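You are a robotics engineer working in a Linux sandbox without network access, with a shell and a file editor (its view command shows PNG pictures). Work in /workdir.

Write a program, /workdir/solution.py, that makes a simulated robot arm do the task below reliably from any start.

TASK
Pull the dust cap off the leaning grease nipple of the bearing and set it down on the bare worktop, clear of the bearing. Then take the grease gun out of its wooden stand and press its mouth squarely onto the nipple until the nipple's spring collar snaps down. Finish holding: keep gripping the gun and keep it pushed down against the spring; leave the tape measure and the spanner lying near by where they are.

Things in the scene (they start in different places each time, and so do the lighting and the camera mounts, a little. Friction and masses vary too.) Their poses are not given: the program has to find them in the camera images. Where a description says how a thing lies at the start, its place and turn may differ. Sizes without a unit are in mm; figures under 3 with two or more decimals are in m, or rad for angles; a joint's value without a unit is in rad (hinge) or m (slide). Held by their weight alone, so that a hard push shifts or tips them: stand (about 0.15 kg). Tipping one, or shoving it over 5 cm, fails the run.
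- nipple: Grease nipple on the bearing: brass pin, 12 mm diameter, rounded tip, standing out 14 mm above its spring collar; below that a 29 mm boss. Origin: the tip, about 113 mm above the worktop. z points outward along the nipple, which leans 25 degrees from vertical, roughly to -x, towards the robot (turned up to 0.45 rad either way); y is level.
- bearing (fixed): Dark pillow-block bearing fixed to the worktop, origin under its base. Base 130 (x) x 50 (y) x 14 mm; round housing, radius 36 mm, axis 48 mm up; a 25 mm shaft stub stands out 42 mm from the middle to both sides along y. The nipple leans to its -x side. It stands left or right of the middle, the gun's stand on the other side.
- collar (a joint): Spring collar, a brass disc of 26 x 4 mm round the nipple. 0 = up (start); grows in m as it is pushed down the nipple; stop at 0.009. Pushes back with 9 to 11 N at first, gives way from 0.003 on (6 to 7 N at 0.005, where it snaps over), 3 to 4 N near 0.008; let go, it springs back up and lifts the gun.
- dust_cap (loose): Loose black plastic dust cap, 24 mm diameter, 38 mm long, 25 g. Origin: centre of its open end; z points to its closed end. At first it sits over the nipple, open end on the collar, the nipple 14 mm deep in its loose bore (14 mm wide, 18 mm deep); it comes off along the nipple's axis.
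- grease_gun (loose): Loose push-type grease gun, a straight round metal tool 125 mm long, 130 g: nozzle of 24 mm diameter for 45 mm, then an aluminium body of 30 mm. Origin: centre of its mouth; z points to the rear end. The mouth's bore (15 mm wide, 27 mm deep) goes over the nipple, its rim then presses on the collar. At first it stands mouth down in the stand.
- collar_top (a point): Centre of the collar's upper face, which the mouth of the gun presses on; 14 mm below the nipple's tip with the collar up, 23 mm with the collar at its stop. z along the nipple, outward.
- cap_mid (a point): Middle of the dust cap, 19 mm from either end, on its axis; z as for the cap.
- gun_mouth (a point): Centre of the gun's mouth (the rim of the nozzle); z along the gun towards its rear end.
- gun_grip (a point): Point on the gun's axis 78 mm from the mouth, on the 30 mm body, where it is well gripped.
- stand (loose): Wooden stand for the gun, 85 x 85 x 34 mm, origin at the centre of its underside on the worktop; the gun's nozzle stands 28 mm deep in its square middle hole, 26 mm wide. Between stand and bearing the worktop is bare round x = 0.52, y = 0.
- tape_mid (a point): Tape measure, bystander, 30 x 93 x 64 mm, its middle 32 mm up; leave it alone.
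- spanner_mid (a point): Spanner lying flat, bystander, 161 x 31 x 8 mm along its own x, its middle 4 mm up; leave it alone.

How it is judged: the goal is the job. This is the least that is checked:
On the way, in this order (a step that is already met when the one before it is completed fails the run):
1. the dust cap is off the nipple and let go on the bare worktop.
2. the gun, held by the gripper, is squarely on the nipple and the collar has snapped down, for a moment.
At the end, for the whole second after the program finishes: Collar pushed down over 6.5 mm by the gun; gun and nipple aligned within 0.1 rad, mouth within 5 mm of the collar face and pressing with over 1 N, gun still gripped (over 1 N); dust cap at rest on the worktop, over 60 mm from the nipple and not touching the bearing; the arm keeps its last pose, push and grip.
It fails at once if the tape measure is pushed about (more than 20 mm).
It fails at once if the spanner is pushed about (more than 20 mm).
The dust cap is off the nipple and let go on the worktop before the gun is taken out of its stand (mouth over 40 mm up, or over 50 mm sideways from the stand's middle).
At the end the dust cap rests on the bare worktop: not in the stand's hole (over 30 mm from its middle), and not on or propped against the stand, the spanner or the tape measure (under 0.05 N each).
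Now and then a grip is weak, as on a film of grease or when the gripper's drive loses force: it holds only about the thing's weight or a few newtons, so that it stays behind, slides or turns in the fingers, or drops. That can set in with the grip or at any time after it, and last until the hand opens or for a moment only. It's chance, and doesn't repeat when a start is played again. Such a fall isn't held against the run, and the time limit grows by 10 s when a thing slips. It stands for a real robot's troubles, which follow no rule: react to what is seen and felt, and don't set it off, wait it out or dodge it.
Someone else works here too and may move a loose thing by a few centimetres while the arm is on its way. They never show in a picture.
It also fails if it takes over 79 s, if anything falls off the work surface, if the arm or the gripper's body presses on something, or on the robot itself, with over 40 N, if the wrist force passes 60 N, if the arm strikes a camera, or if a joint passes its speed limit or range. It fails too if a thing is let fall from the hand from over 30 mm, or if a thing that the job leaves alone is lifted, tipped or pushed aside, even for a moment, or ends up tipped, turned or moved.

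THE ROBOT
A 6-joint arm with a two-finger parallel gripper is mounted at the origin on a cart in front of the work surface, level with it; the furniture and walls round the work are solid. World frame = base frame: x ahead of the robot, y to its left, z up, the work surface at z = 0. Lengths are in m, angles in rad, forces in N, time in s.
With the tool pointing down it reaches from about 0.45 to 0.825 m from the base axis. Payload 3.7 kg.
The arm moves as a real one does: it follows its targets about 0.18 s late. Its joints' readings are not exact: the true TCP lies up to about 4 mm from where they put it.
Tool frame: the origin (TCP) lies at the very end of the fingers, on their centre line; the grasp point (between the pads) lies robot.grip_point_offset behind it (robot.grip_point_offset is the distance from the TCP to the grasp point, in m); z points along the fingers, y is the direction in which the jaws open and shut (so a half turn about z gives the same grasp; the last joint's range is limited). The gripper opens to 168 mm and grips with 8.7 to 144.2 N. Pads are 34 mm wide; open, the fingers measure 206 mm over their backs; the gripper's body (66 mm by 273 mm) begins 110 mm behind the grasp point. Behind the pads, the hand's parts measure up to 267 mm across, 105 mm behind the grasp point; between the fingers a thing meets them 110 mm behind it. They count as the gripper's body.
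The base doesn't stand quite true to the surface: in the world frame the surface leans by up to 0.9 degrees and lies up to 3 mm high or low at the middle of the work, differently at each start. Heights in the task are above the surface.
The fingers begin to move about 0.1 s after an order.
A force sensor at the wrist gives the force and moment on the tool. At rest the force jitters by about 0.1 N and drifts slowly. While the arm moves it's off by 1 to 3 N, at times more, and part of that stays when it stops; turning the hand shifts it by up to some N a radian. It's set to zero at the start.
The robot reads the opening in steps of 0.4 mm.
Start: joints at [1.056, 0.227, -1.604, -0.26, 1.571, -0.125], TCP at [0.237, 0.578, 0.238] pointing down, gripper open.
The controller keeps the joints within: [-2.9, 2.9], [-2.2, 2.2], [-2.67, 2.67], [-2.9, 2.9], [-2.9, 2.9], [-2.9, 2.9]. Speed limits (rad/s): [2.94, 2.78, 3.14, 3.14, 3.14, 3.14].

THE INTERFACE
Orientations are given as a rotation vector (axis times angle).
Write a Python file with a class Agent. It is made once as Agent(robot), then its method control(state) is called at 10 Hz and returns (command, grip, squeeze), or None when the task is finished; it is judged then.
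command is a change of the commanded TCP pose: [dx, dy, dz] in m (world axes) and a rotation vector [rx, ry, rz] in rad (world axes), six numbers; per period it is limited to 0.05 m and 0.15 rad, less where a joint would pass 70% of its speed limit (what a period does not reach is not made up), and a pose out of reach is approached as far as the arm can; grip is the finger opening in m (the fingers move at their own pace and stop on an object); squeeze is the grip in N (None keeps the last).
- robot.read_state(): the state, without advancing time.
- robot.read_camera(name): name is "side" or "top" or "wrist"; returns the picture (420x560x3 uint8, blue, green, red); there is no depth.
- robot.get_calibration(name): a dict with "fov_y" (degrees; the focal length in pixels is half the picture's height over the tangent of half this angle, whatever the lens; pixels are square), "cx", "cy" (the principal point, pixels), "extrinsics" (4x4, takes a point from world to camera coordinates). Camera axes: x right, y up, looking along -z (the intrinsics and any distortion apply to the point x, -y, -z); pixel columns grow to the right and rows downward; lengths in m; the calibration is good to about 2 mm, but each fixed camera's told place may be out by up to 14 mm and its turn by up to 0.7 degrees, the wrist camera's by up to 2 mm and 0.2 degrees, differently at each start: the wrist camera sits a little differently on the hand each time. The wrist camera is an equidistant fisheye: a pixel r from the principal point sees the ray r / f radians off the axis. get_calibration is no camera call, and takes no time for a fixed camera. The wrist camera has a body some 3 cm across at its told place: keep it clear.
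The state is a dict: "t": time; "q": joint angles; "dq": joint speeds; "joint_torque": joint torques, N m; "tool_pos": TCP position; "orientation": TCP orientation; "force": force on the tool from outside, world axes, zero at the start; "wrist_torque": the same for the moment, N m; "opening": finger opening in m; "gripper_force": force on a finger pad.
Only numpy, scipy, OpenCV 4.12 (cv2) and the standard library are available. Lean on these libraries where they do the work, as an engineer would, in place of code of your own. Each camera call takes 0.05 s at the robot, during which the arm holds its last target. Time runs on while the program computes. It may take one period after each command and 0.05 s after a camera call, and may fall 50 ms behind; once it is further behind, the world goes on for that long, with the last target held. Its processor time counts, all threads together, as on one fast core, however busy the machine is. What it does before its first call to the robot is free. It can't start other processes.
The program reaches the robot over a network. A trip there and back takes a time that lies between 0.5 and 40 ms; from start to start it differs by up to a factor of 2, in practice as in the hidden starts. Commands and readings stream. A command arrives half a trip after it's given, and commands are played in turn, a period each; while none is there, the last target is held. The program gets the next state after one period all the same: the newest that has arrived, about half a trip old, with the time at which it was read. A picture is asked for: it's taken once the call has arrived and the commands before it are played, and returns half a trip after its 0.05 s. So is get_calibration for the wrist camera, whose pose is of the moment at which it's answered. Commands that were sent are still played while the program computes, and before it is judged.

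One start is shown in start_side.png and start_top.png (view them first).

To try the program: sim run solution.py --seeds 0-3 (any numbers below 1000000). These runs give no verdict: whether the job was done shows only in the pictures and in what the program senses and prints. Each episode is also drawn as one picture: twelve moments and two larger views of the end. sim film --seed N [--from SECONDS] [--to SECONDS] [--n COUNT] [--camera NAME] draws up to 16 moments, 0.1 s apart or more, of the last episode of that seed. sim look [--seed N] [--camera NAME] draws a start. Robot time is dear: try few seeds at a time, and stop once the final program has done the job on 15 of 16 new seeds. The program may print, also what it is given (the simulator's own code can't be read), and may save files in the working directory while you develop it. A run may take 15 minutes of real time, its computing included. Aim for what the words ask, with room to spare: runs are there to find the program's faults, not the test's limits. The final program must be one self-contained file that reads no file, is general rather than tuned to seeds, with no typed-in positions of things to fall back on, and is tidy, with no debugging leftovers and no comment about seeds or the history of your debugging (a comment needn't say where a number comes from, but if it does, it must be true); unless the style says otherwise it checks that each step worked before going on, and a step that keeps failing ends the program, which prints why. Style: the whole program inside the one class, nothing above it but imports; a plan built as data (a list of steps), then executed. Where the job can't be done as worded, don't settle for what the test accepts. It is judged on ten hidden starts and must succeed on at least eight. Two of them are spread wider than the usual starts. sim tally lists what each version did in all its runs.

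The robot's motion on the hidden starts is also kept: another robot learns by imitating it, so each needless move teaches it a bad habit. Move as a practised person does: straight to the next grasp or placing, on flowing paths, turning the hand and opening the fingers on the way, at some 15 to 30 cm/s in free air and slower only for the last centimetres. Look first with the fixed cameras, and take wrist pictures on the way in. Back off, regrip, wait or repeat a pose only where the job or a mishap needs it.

View /workdir/start_side.png

View /workdir/start_top.png

```bash
cd /workdir; ls -la; sim --help; sim run --help; sim look --help; sim film --help; nproc; python3 -V
```

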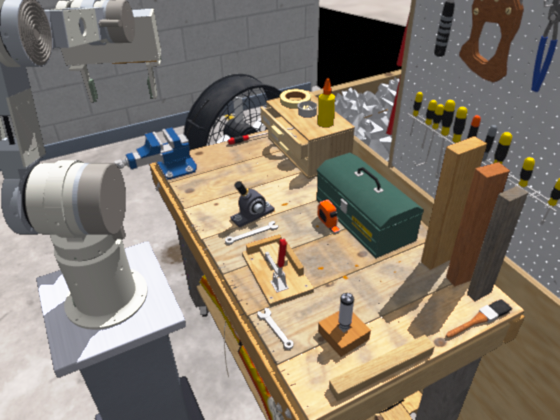

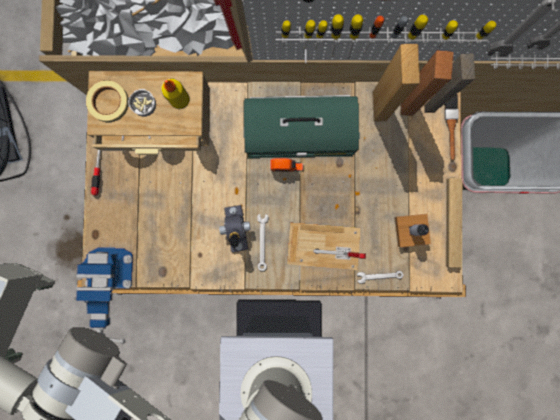

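```text
total 740
drwxr-xr-x  3 agent agent   4096 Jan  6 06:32 .
drwxr-xr-x 23 root  root    4096 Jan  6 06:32 ..
drwxr-xr-x  2 agent agent   4096 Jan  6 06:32 pics
-rw-r--r--  1 agent agent 342313 Jan  1  1970 start_side.png
-rw-r--r--  1 agent agent 401105 Jan  1  1970 start_top.png
usage: sim [-h] {run,look,film,tally} ...

positional arguments:
  {run,look,film,tally}

options:
  -h, --help            show this help message and exit
usage: sim run [-h] [--seeds SEEDS] [--film] program

positional arguments:
  program

options:
  -h, --help     show this help message and exit
  --seeds SEEDS
  --film
usage: sim look [-h] [--seed SEED] [--camera CAMERA]

options:
  -h, --help       show this help message and exit
  --seed SEED
  --camera CAMERA
usage: sim film [-h] [--seed SEED] [--from START] [--to STOP] [--n N]
                [--camera CAMERA]

options:
  -h, --help       show this help message and exit
  --seed SEED
  --from START
  --to STOP
  --n N
  --camera CAMERA
4
Python 3.13.15
```

```bash
cd /workdir; for s in 0 1 2 3; do sim look --seed $s; done; sim look --seed 0 --camera wrist; ls pics; sim tally
```

```text
picture: /workdir/pics/look_1.png
picture: /workdir/pics/look_2.png
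picture: /workdir/pics/look_3.png
picture: /workdir/pics/look_4.png
picture: /workdir/pics/look_5.png
look_1.png
look_2.png
look_3.png
look_4.png
look_5.png
no runs yet
```

View /workdir/pics/look_1.png

View /workdir/pics/look_2.png

View /workdir/pics/look_3.png

View /workdir/pics/look_5.png

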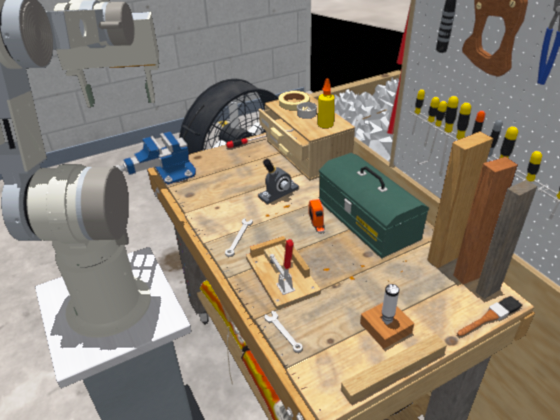

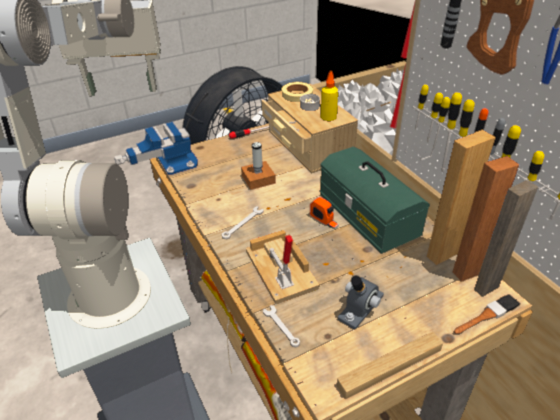

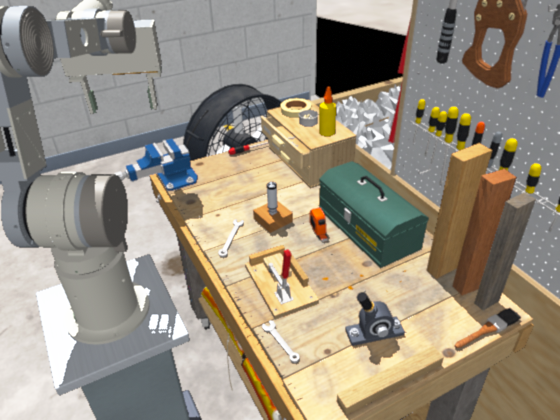

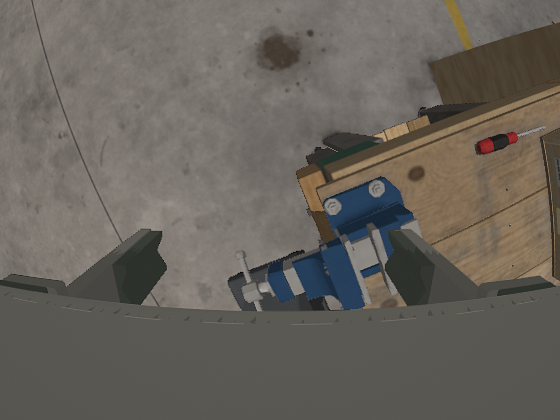

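```bash
cd /workdir; mkdir -p d; cat > probe0.py <<'E'
import numpy as np, cv2, pickle, os, time
class Agent:
    def __init__(s, robot):
        s.r=robot
    def control(s, st):
        r=s.r
        d={'st':st}
        for n in ('side','top','wrist'):
            d[n]=(r.read_camera(n), r.get_calibration(n))
        k=len([f for f in os.listdir('/workdir/d') if f.startswith('s0_')])
        pickle.dump(d,open(f'/workdir/d/s0_{k}.pkl','wb'))
        if k==0:
            np.set_printoptions(precision=4,suppress=True)
            print(st, r.grip_point_offset, [a for a in dir(r) if not a.startswith('_')])
            for n in ('side','top','wrist'): print(d[n][1])
        return None
E
sim run probe0.py --seeds 0; ls d
```

```text
seed 0: ran (1.59 s)
  peaks (forces smoothed over 0.04 s; joint_speed as a share of its limit): {'wrist_N': 0.04, 'joint_speed': 0.0}
  printed:
    {'t': 0.0, 'q': array([ 1.0559,  0.2266, -1.605 , -0.2595,  1.5708, -0.1251]), 'dq': array([ 0.0005, -0.0005, -0.0009,  0.0001, -0.001 , -0.0003]), 'joint_torque': array([ -0.0976, -50.1248,  33.5979,  -8.8021,  -0.0305,   0.0112]), 'tool_pos': array([0.2373, 0.5777, 0.238 ]), 'orientation': array([ 2.6091,  1.7489, -0.0018]), 'force': array([0., 0., 0.]), 'wrist_torque': array([-0.0001, -0.0008,  0.0005]), 'gripper_force': 0.0, 'opening': 0.167926} 0.0115 ['IKError', 'get_calibration', 'grip_point_offset', 'read_camera', 'read_state']
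    {'fov_y': 45.467983378757864, 'cx': 287.4768859902598, 'cy': 210.4898013704212, 'extrinsics': array([[ 0.8702, -0.4918, -0.0302, -0.4275],
           [ 0.3214,  0.5202,  0.7912, -0.2279],
           [-0.3734, -0.6982,  0.6108, -1.2225],
           [ 0.    ,  0.    ,  0.    ,  1.    ]])}
    {'fov_y': 44.91055911880151, 'cx': 275.7831906228448, 'cy': 205.63399101371343, 'extrinsics': array([[-0.003 , -1.    , -0.0075,  0.0208],
           [ 0.9987, -0.0034,  0.0515, -0.5205],
           [-0.0516, -0.0074,  0.9986, -1.4423],
           [ 0.    ,  0.    ,  0.    ,  1.    ]])}
    {'fov_y': 65.70646984690485, 'cx': 284.48895359184655, 'cy': 210.33781679319065, 'extrinsics': array([[ 0.9249, -0.3801,  0.0004, -0.0092],
           [ 0.3668,  0.8922, -0.2637, -0.5683],
           [ 0.0999,  0.244 ,  0.9646, -0.63  ],
           [ 0.    ,  0.    ,  0.    ,  1.    ]])}
1 run
s0_0.pkl
```

```bash
cd /workdir; cat > u.py <<'E'
import numpy as np, cv2, pickle
from scipy.spatial.transform import Rotation as Ro
np.set_printoptions(precision=4,suppress=True,linewidth=160)
def proj(cal,P,fish=False):
    E=cal['extrinsics'];p=np.asarray(P,float)@E[:3,:3].T+E[:3,3];p=p*[1,-1,-1]
    f=210/np.tan(np.radians(cal['fov_y'])/2)
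    if fish:
        r=np.hypot(p[...,0],p[...,1]);k=np.arctan2(r,p[...,2])/np.maximum(r,1e-9)
    else: k=1/p[...,2]
    return np.stack([cal['cx']+f*k*p[...,0],cal['cy']+f*k*p[...,1]],-1)
def ortho(img,cal,z=0,fish=False,res=0.001,x=(0.3,1.0),y=(-0.6,0.6)):
    X,Y=np.meshgrid(np.arange(x[1],x[0],-res),np.arange(y[1],y[0],-res),indexing='ij')
    uv=proj(cal,np.stack([X,Y,0*X+z],-1),fish).astype(np.float32)
    o=cv2.remap(img,uv[...,0],uv[...,1],cv2.INTER_CUBIC)
    return o
E
python3 -c "
from u import *
d=pickle.load(open('d/s0_0.pkl','rb'))
st=d['st'];T=np.eye(4);T[:3,:3]=Ro.from_rotvec(st['orientation']).as_matrix();T[:3,3]=st['tool_pos']
print(T);print(np.linalg.inv(T)@np.linalg.inv(d['wrist'][1]['extrinsics']))
for n in ('side','top'):print(np.linalg.inv(d[n][1]['extrinsics']))
o=ortho(*d['top'])
for x in np.arange(.3,1.01,.1):cv2.line(o,(0,int((1-x)*1000)),(1200,int((1-x)*1000)),(255,255,0),1)
for y in range(0,1200,100):cv2.line(o,(y,0),(y,700),(255,255,0),1)
cv2.imwrite('a.png',np.vstack([o,ortho(*d['side'])]))
"
```

View /workdir/a.png

```text
[[ 0.38    0.925  -0.0006  0.2373]
 [ 0.925  -0.38   -0.0011  0.5777]
 [-0.0012 -0.0002 -1.      0.238 ]
 [ 0.      0.      0.      1.    ]]
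[[-0.0001  0.9649  0.2625  0.0895]
 [ 1.      0.0003 -0.0005  0.0092]
 [-0.0006  0.2625 -0.9649 -0.22  ]
 [ 0.      0.      0.      1.    ]]
[[ 0.8702  0.3214 -0.3734 -0.0112]
 [-0.4918  0.5202 -0.6982 -0.9452]
 [-0.0302  0.7912  0.6108  0.914 ]
 [ 0.      0.      0.      1.    ]]
[[-0.003   0.9987 -0.0516  0.4455]
 [-1.     -0.0034 -0.0074  0.0084]
 [-0.0075  0.0515  0.9986  1.4673]
 [ 0.      0.      0.      1.    ]]
```

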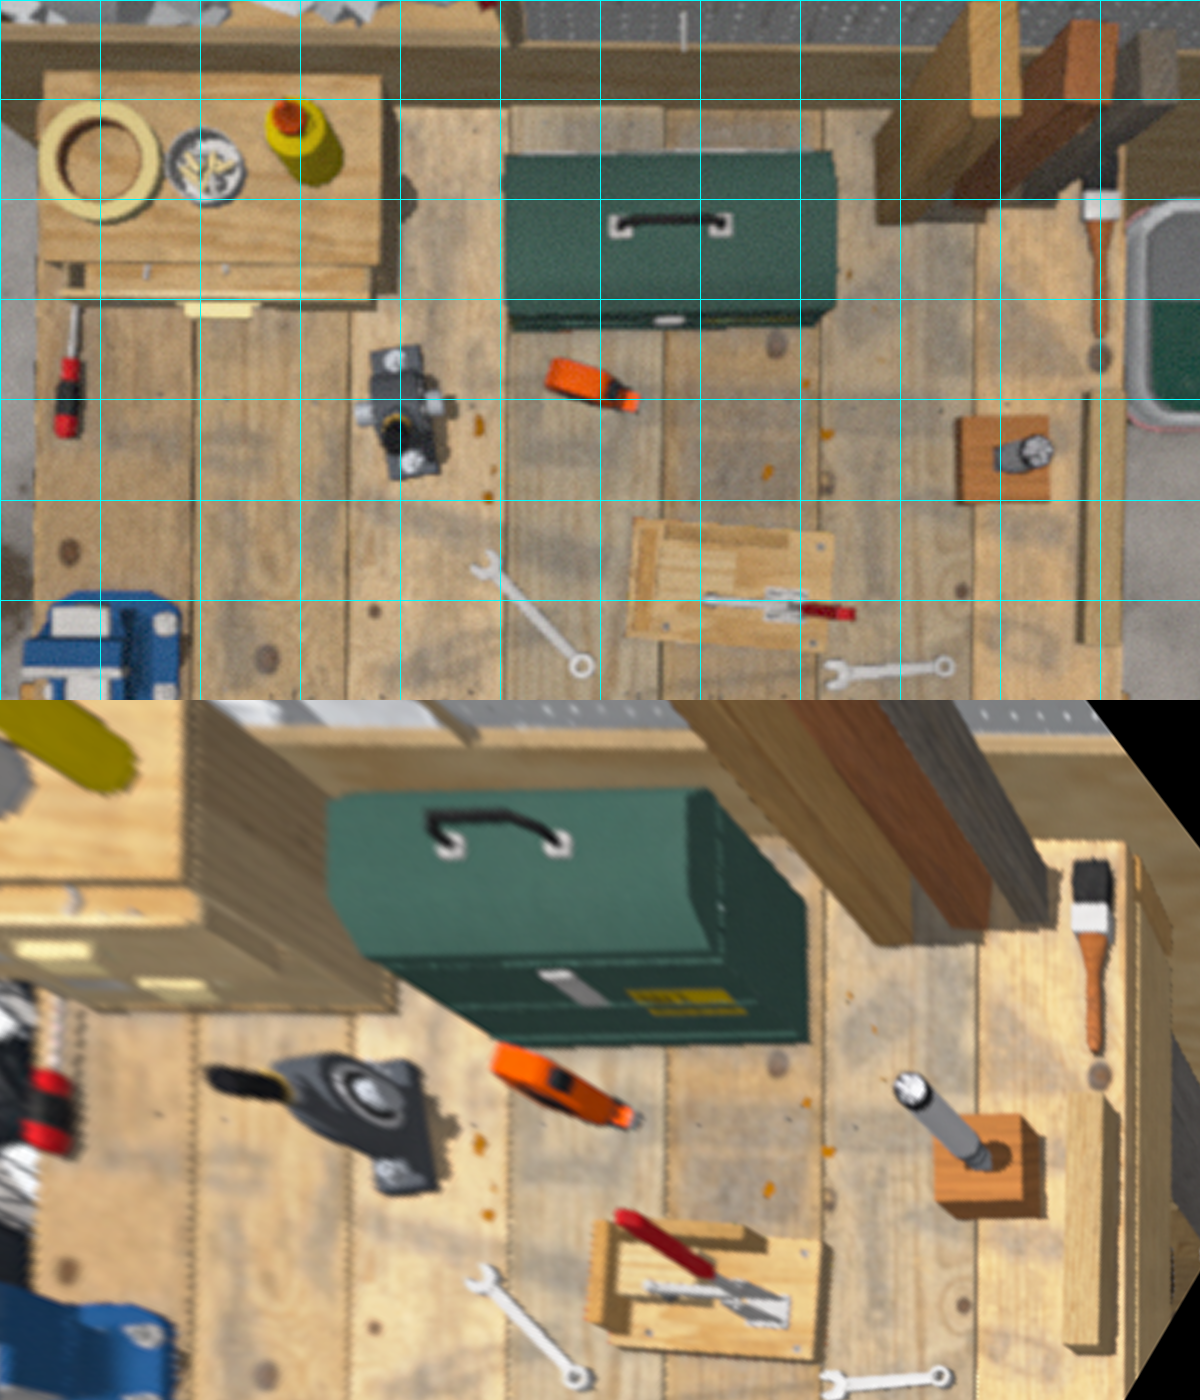

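```bash
cd /workdir; rm pics/*; mkdir -p L; for s in $(seq 0 39); do for c in top side; do p=$(sim look --seed $s --camera $c | cut -d' ' -f2); mv $p L/${c}_$s.png; done; done; python3 -c "
import cv2,numpy as np
ims=[cv2.imread(f'L/top_{s}.png')[70:310,70:480] for s in range(40)]
for k in range(2):
  cv2.imwrite(f'a{k}.png',np.vstack([np.hstack(ims[k*20+i*4:k*20+i*4+4]) for i in range(5)]))
"
```

View /workdir/a0.png

View /workdir/a1.png

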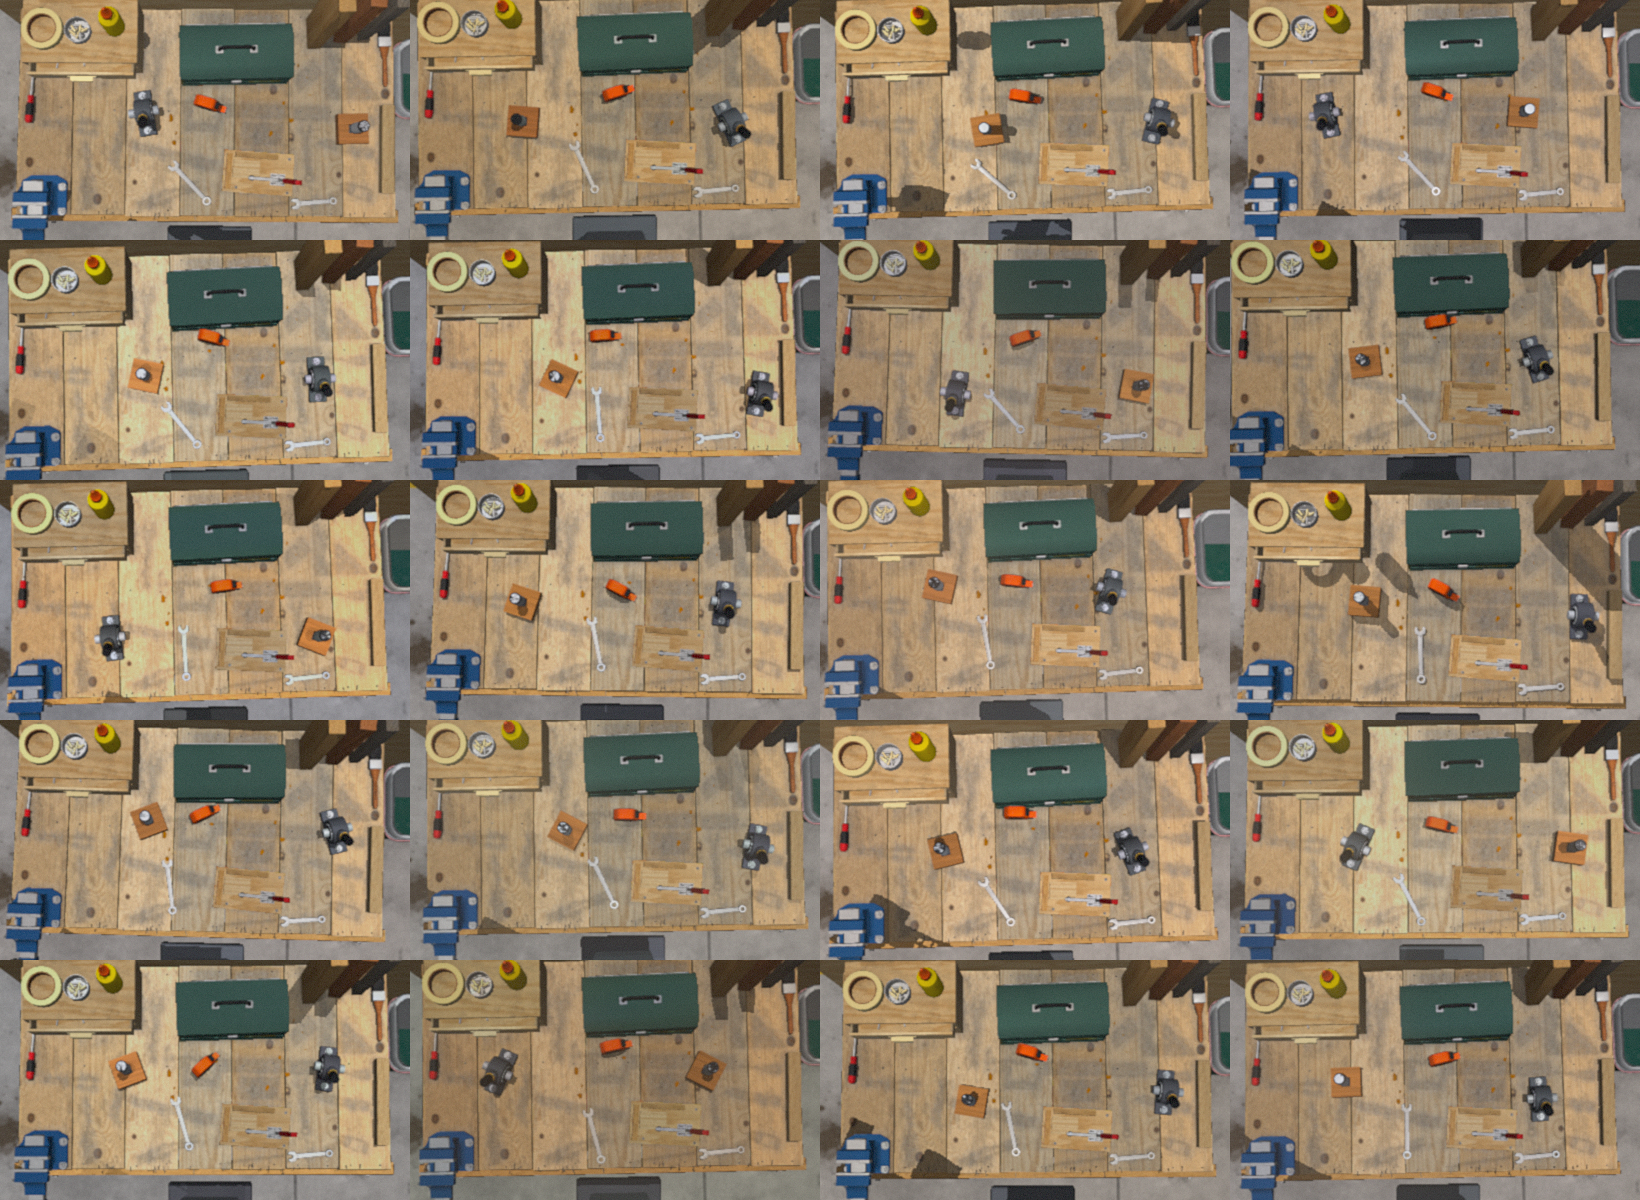

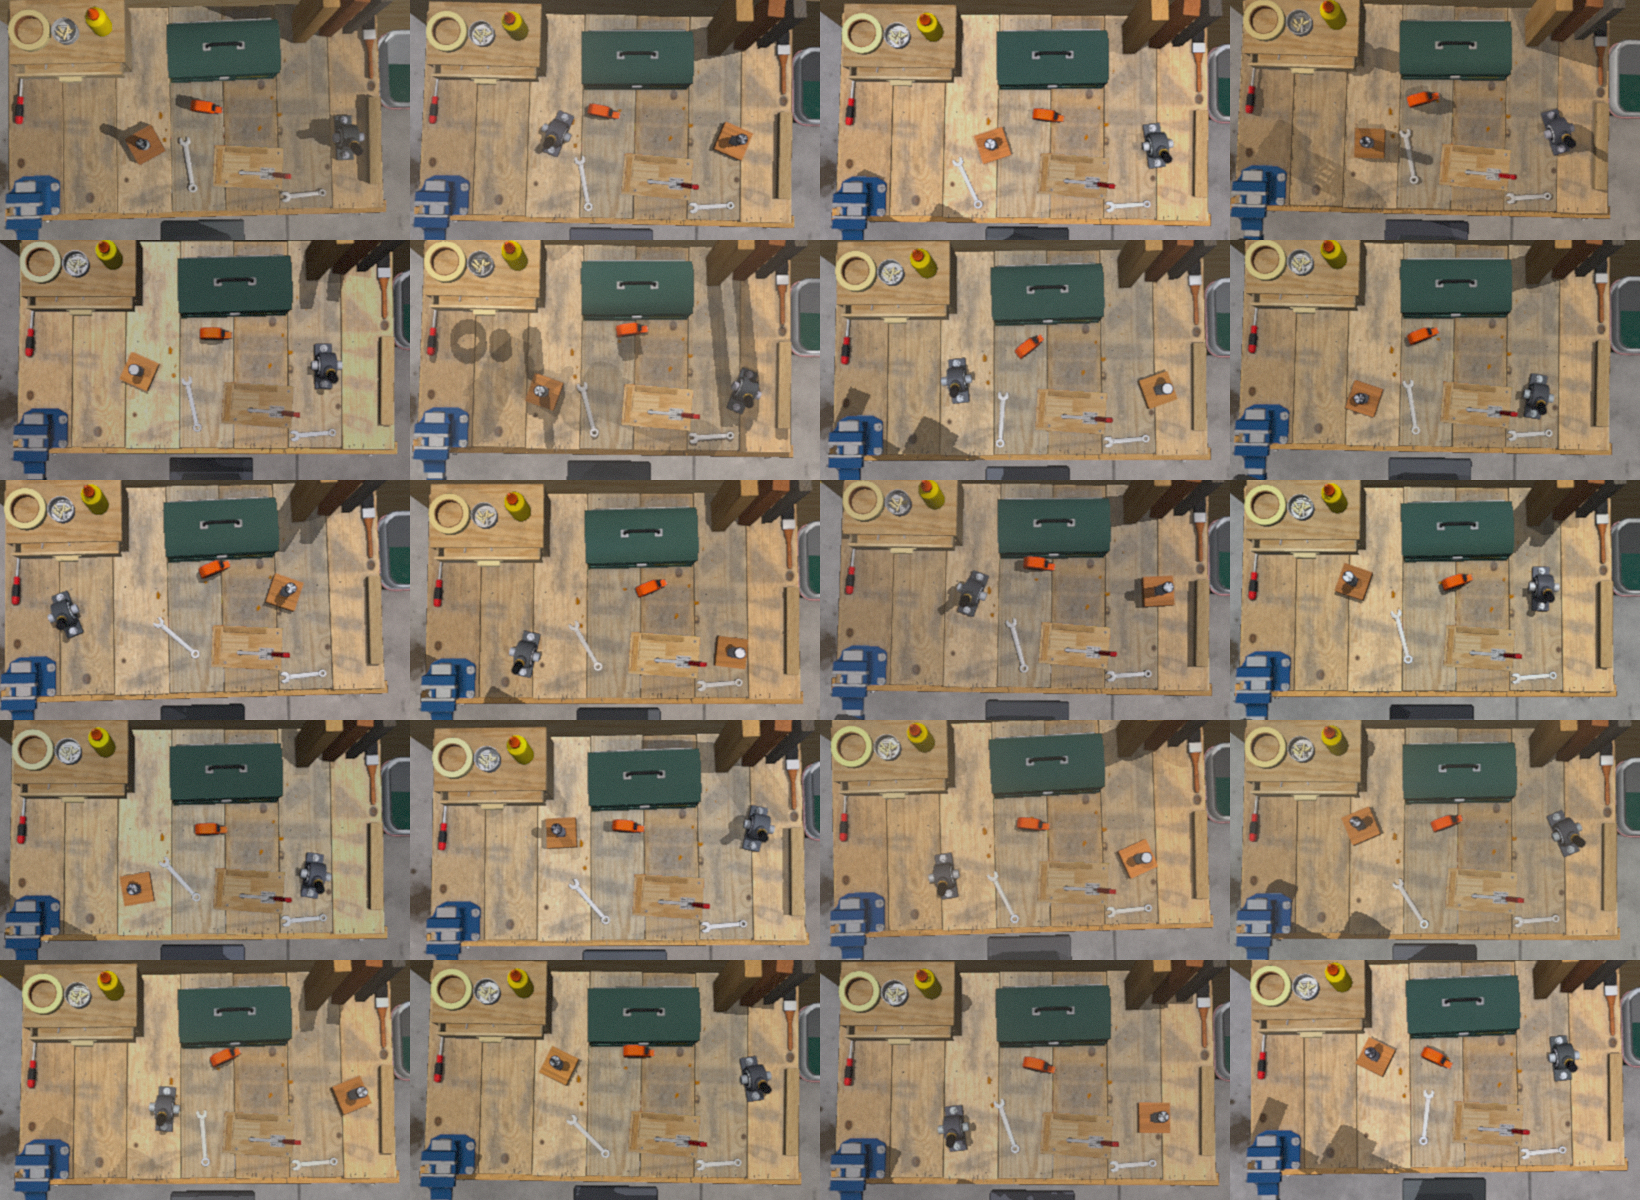

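```bash
cd /workdir; cat > probe1.py <<'E'
import numpy as np, cv2, pickle, os, time
from scipy.spatial.transform import Rotation as Ro
def ori(yaw,tilt=0,tyaw=0):
    return Ro.from_rotvec(np.array([-np.sin(tyaw),np.cos(tyaw),0])*-tilt)*Ro.from_euler('z',yaw)*Ro.from_euler('x',np.pi)
class Agent:
    def __init__(s, robot):
        s.r=robot; s.g=None; s.log=[]; s.pics=[]; s.grip=0.168
    def snap(s,tag):
        r=s.r
        a=r.read_state(); c0=r.get_calibration('wrist'); b=r.read_state(); im=r.read_camera('wrist'); c=r.read_state(); c1=r.get_calibration('wrist'); e=r.read_state()
        s.pics.append(dict(tag=tag,im=im,c0=c0,c1=c1,sts=[a,b,c,e]))
    def move(s,p,R,T,snaps=()):
        p0,R0=s.p.copy(),s.R; n=int(T*10); rv=(R*R0.inv()).as_rotvec()
        for i in range(1,n+1):
            u=i/n;u=u*u*(3-2*u)
            pn=p0+(np.array(p)-p0)*u;Rn=Ro.from_rotvec(rv*u)*R0
            c=np.r_[pn-s.p,(Rn*s.R.inv()).as_rotvec()];s.p,s.R=pn,Rn
            yield c
            if i in snaps: s.snap('mv')
    def wait(s,n):
        for i in range(n): yield np.zeros(6)
    def run(s):
        s.grip=0.06
        yield from s.move([0.52,0.2,0.28],ori(0.3),2.5,(18,21,24))
        yield from s.wait(5); s.snap('a')
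        b=np.array([0.585,0.195,0.048]);yw=0.17;t=np.radians(25)
        n=np.array([-np.sin(t)*np.cos(yw),-np.sin(t)*np.sin(yw),np.cos(t)])
        yield from s.move(b+n*0.19,ori(yw+np.pi/2,t,yw),2.0,(10,))
        yield from s.wait(5); s.snap('b')
        yield from s.move(b+n*0.125,ori(yw+np.pi/2,t,yw),1.0)
        yield from s.wait(5); s.snap('c')
        yield from s.move(b+n*0.16,ori(yw,t,yw),2.0)
        yield from s.wait(5); s.snap('d')
        yield from s.move([0.54,-0.4,0.24],ori(-0.6),3.0,(15,20,24,27))
        yield from s.wait(5); s.snap('e')
        yield from s.move([0.54,-0.4,0.16],ori(-0.6),1.0)
        s.grip=0.03
        yield from s.wait(8); s.snap('f')
        s.grip=0.0
        yield from s.wait(8); s.snap('g')
    def control(s, st):
        if s.g is None:
            s.p=st['tool_pos'].copy();s.R=Ro.from_rotvec(st['orientation']);s.g=s.run()
        s.log.append((st,s.p.copy(),s.R.as_rotvec()))
        c=next(s.g,None)
        if c is None:
            pickle.dump((s.log,s.pics),open('/workdir/d/p1.pkl','wb'));return None
        return c,s.grip,30
E
sim run probe1.py --seeds 0; python3 -c "
from u import *
log,pics=pickle.load(open('d/p1.pkl','rb'))
for st,p,r in log[::3]: print(round(st['t'],3),st['q'],st['tool_pos']-p,st['force'].round(1),round(st['opening'],4))
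for p in pics: print(p['tag'],[round(s['t'],4) for s in p['sts']])
ims=[p['im'] for p in pics]; ims+= [ims[0]*0]*(15-len(ims))
cv2.imwrite('a.png',np.vstack([np.hstack(ims[i*3:i*3+3]) for i in range(5)]))
"
```

View /workdir/a.png

```text
seed 0: ran (19.25 s)
  peaks (forces smoothed over 0.04 s; joint_speed as a share of its limit): {'wrist_N': 3.62, 'joint_speed': 0.37}
seed 0 drawn, picture: /workdir/pics/film_2_0.png
1 run
0.0 [ 1.0559  0.2266 -1.605  -0.2595  1.5708 -0.1251] [0. 0. 0.] [0. 0. 0.] 0.1679
0.283 [ 1.0512  0.2211 -1.6104 -0.2595  1.5708 -0.1239] [-0.0094  0.0124 -0.0012] [-0.5 -0.3 -0.4] 0.1485
0.583 [ 1.004   0.1751 -1.6567 -0.2609  1.5708 -0.1133] [-0.0202  0.0278 -0.0025] [-2.4  1.  -1.2] 0.1021
0.883 [ 0.9108  0.0981 -1.7277 -0.2573  1.5708 -0.0988] [-0.0275  0.039  -0.0029] [-1.2 -0.4 -0.9] 0.0613
1.183 [ 0.7803  0.0178 -1.7913 -0.2416  1.5708 -0.0887] [-0.0316  0.0448 -0.0031] [ 0.8 -0.3 -0.1] 0.0598
1.483 [ 0.6272 -0.0392 -1.8243 -0.2184  1.5708 -0.0858] [-0.0318  0.0451 -0.003 ] [1.3 0.2 0.6] 0.0598
1.783 [ 0.4743 -0.0581 -1.8219 -0.1951  1.5708 -0.0854] [-0.0291  0.0397 -0.0038] [-0.9  0.1 -0.6] 0.0598
2.242 [ 0.3468 -0.0422 -1.7858 -0.1748  1.5708 -0.0822] [-0.0216  0.0302 -0.0022] [ 1.5 -0.8  0.3] 0.0598
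2.7 [ 0.2613 -0.0154 -1.7461 -0.1621  1.5708 -0.0761] [-0.0101  0.015  -0.0004] [ 1.2 -0.1 -0.8] 0.0598
3.15 [ 0.2293 -0.002  -1.7284 -0.1573  1.5708 -0.0728] [-0.0004  0.0014  0.0007] [ 1.9 -1.3 -0.6] 0.0598
3.45 [ 0.2278 -0.0012 -1.7277 -0.157   1.5708 -0.0727] [0.0001 0.0006 0.0006] [ 1.3 -1.1 -0.1] 0.0598
3.908 [ 0.2281 -0.0028 -1.7352 -0.1669  1.5664 -0.0895] [0.0016 0.0007 0.0032] [ 2.3 -1.  -0.4] 0.0598
4.208 [ 0.2426 -0.0299 -1.8065 -0.2463  1.5373 -0.2125] [0.0022 0.002  0.0068] [ 2.5 -0.9  0.4] 0.0598
4.508 [ 0.2621 -0.0765 -1.943  -0.4077  1.4958 -0.4452] [0.0028 0.003  0.0089] [ 1.4 -0.2 -0.3] 0.0598
4.967 [ 0.2725 -0.1261 -2.1348 -0.6606  1.4675 -0.7843] [0.003  0.003  0.0089] [1.3 0.1 1.6] 0.0598
5.267 [ 0.2622 -0.1404 -2.2866 -0.8891  1.4778 -1.0776] [0.0024 0.0033 0.0083] [ 0.3 -1.  -0. ] 0.0598
5.567 [ 0.2347 -0.1271 -2.4097 -1.1049  1.516  -1.3553] [0.0016 0.0021 0.006 ] [-1.7 -0.7  0.3] 0.0598
5.867 [ 0.2123 -0.1062 -2.4693 -1.2226  1.5483 -1.5105] [0.0003 0.0003 0.0014] [-1.  -0.5 -0.3] 0.0598
6.167 [ 0.2088 -0.1024 -2.4772 -1.241   1.5552 -1.535 ] [0.0003 0.0006 0.0011] [-1.5  0.3 -0.3] 0.0598
6.625 [ 0.2081 -0.0991 -2.478  -1.2457  1.5559 -1.5363] [-0.0021  0.      0.0067] [-1.8  0.2  0.1] 0.0598
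6.925 [ 0.2075 -0.0317 -2.4782 -1.3125  1.5562 -1.5368] [-0.0069 -0.0008  0.0166] [-2.2  0.4  0.8] 0.0598
7.225 [ 0.2064  0.0975 -2.4717 -1.43    1.5566 -1.5377] [-0.0077 -0.001   0.013 ] [-1.1  0.2 -0.5] 0.0598
7.525 [ 0.2056  0.1932 -2.4591 -1.511   1.5569 -1.5384] [-0.0026 -0.0002  0.0001] [-0.8  0.5 -1.1] 0.0598
7.825 [ 0.2056  0.2023 -2.4554 -1.5246  1.557  -1.5385] [0.0003 0.0004 0.0014] [-1.1  0.3 -0.5] 0.0598
8.283 [ 0.2056  0.2042 -2.4551 -1.5251  1.557  -1.5348] [ 0.0006  0.0004 -0.0002] [-1.2  0.2 -0.2] 0.0598
8.583 [ 0.2056  0.1952 -2.4552 -1.5174  1.557  -1.433 ] [ 0.0024  0.0007 -0.0019] [-1.   0.2 -1.1] 0.0598
8.883 [ 0.2056  0.1701 -2.4593 -1.4969  1.557  -1.1936] [ 0.0031  0.0008 -0.0031] [-0.8  0.3 -0.7] 0.0598
9.183 [ 0.2056  0.136  -2.4643 -1.4683  1.557  -0.8693] [ 0.0034  0.0007 -0.0035] [ 0.2 -0.5  0.5] 0.0598
9.483 [ 0.2056  0.0995 -2.4687 -1.4367  1.557  -0.5234] [ 0.0034  0.0006 -0.003 ] [ 0.6 -0.5  1.1] 0.0598
9.783 [ 0.2062  0.0672 -2.4718 -1.4079  1.5568 -0.2197] [ 0.0028  0.0007 -0.0016] [ 1.2 -0.9  0.7] 0.0598
10.083 [ 0.2065  0.0461 -2.4735 -1.3887  1.5564 -0.0218] [0.0019 0.0005 0.0006] [ 1.7 -0.5  0.8] 0.0598
10.383 [ 0.2074  0.0406 -2.475  -1.3828  1.5552  0.031 ] [0.0007 0.0004 0.0007] [ 1.4 -1.4  0.8] 0.0598
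10.833 [ 0.208   0.0399 -2.4757 -1.3821  1.5546  0.0344] [0.0002 0.0023 0.0004] [ 1.6 -1.3  1. ] 0.0598
11.133 [ 0.1894  0.0241 -2.4779 -1.3607  1.5601  0.0285] [-0.0009  0.0202 -0.0016] [ 1. -1.  1.] 0.0598
11.433 [ 0.1088 -0.036  -2.4799 -1.2778  1.5822  0.0023] [-0.0011  0.0358 -0.0026] [ 2.  -1.6 -0.6] 0.0598
11.733 [-0.021  -0.1113 -2.4606 -1.1383  1.6124 -0.043 ] [-0.0017  0.0478 -0.0038] [ 3.  -2.7  1.3] 0.0598
12.033 [-0.1803 -0.1569 -2.3959 -0.9693  1.6382 -0.0989] [-0.0017  0.0552 -0.0039] [ 1.3 -2.6 -0.6] 0.0598
12.492 [-0.3883 -0.1226 -2.2373 -0.7583  1.649  -0.1612] [-0.0016  0.0319 -0.002 ] [ 1.4 -1.9  0.3] 0.0598
12.792 [-0.4808 -0.0584 -2.1096 -0.6462  1.6446 -0.1814] [-0.0008  0.0584 -0.0029] [ 0.4 -1.5 -0.1] 0.0598
13.25 [-0.6021  0.0709 -1.8948 -0.4932  1.6238 -0.1897] [-0.0012  0.0448 -0.0026] [ 1.3  0.5 -0.5] 0.0598
13.708 [-0.6923  0.2226 -1.656  -0.3497  1.5964 -0.1771] [-0.0006  0.0225 -0.0027] [ 1.3 -3.4 -1.4] 0.0598
14.167 [-0.7355  0.3185 -1.4957 -0.256   1.5789 -0.1615] [ 0.      0.0128 -0.001 ] [ 1.5 -3.  -0.4] 0.0598
14.467 [-0.7498  0.3536 -1.4351 -0.2221  1.5723 -0.1549] [0.0004 0.0039 0.0006] [ 2.  -3.9  0.2] 0.0598
14.767 [-0.7529  0.3612 -1.4228 -0.2147  1.571  -0.1534] [0.0003 0.0008 0.0006] [ 1.7 -2.9 -0.1] 0.0598
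15.217 [-0.7532  0.3621 -1.4223 -0.2155  1.5709 -0.1532] [0.0004 0.0003 0.0088] [ 1.5 -3.1  0.4] 0.0598
15.517 [-0.7532  0.3753 -1.4616 -0.268   1.5708 -0.1532] [0.0004 0.0002 0.0222] [ 0.7 -3.5  0.4] 0.0598
15.817 [-0.7532  0.407  -1.5255 -0.3615  1.5708 -0.1532] [0.0001 0.0005 0.0199] [ 1.8 -3.2 -0.1] 0.0598
16.117 [-0.7532  0.435  -1.566  -0.4294  1.5708 -0.1532] [-0.0001  0.0007  0.0036] [ 1.8 -3.1 -0.6] 0.0598
16.417 [-0.7532  0.4381 -1.5715 -0.4411  1.5707 -0.1532] [0.0004 0.0002 0.0013] [ 1.3 -3.5  0.2] 0.0314
16.717 [-0.7532  0.4387 -1.5721 -0.4415  1.5708 -0.1532] [0.0003 0.0003 0.0007] [ 1.3 -2.7 -0. ] 0.0299
17.175 [-0.7532  0.4389 -1.5722 -0.4415  1.5708 -0.1532] [0.0002 0.0004 0.0006] [ 1.5 -3.  -0.1] 0.0247
17.475 [-0.7532  0.4389 -1.5722 -0.4415  1.5708 -0.1532] [0.0002 0.0004 0.0005] [ 1.5 -2.9 -0.2] 0.0004
17.775 [-0.7534  0.4389 -1.5722 -0.4415  1.5707 -0.1532] [0.0002 0.0003 0.0005] [ 1.5 -3.  -0.3] 0.0004
mv [1.7833, 1.8167, 1.9083, 1.9417]
mv [2.2417, 2.275, 2.3583, 2.4]
mv [2.7, 2.7333, 2.8167, 2.85]
a [3.45, 3.4917, 3.575, 3.6083]
mv [4.6083, 4.6417, 4.7333, 4.7667]
b [6.2667, 6.3, 6.3917, 6.425]
c [7.925, 7.9583, 8.0417, 8.0833]
d [10.5833, 10.6167, 10.7, 10.7333]
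mv [12.2333, 12.275, 12.3583, 12.3917]
mv [12.8917, 12.925, 13.0167, 13.05]
mv [13.45, 13.4833, 13.575, 13.6083]
mv [13.9083, 13.9417, 14.025, 14.0667]
e [14.8667, 14.9, 14.9833, 15.0167]
f [16.8167, 16.8583, 16.9417, 16.975]
g [17.775, 17.8083, 17.9, 17.9333]
```

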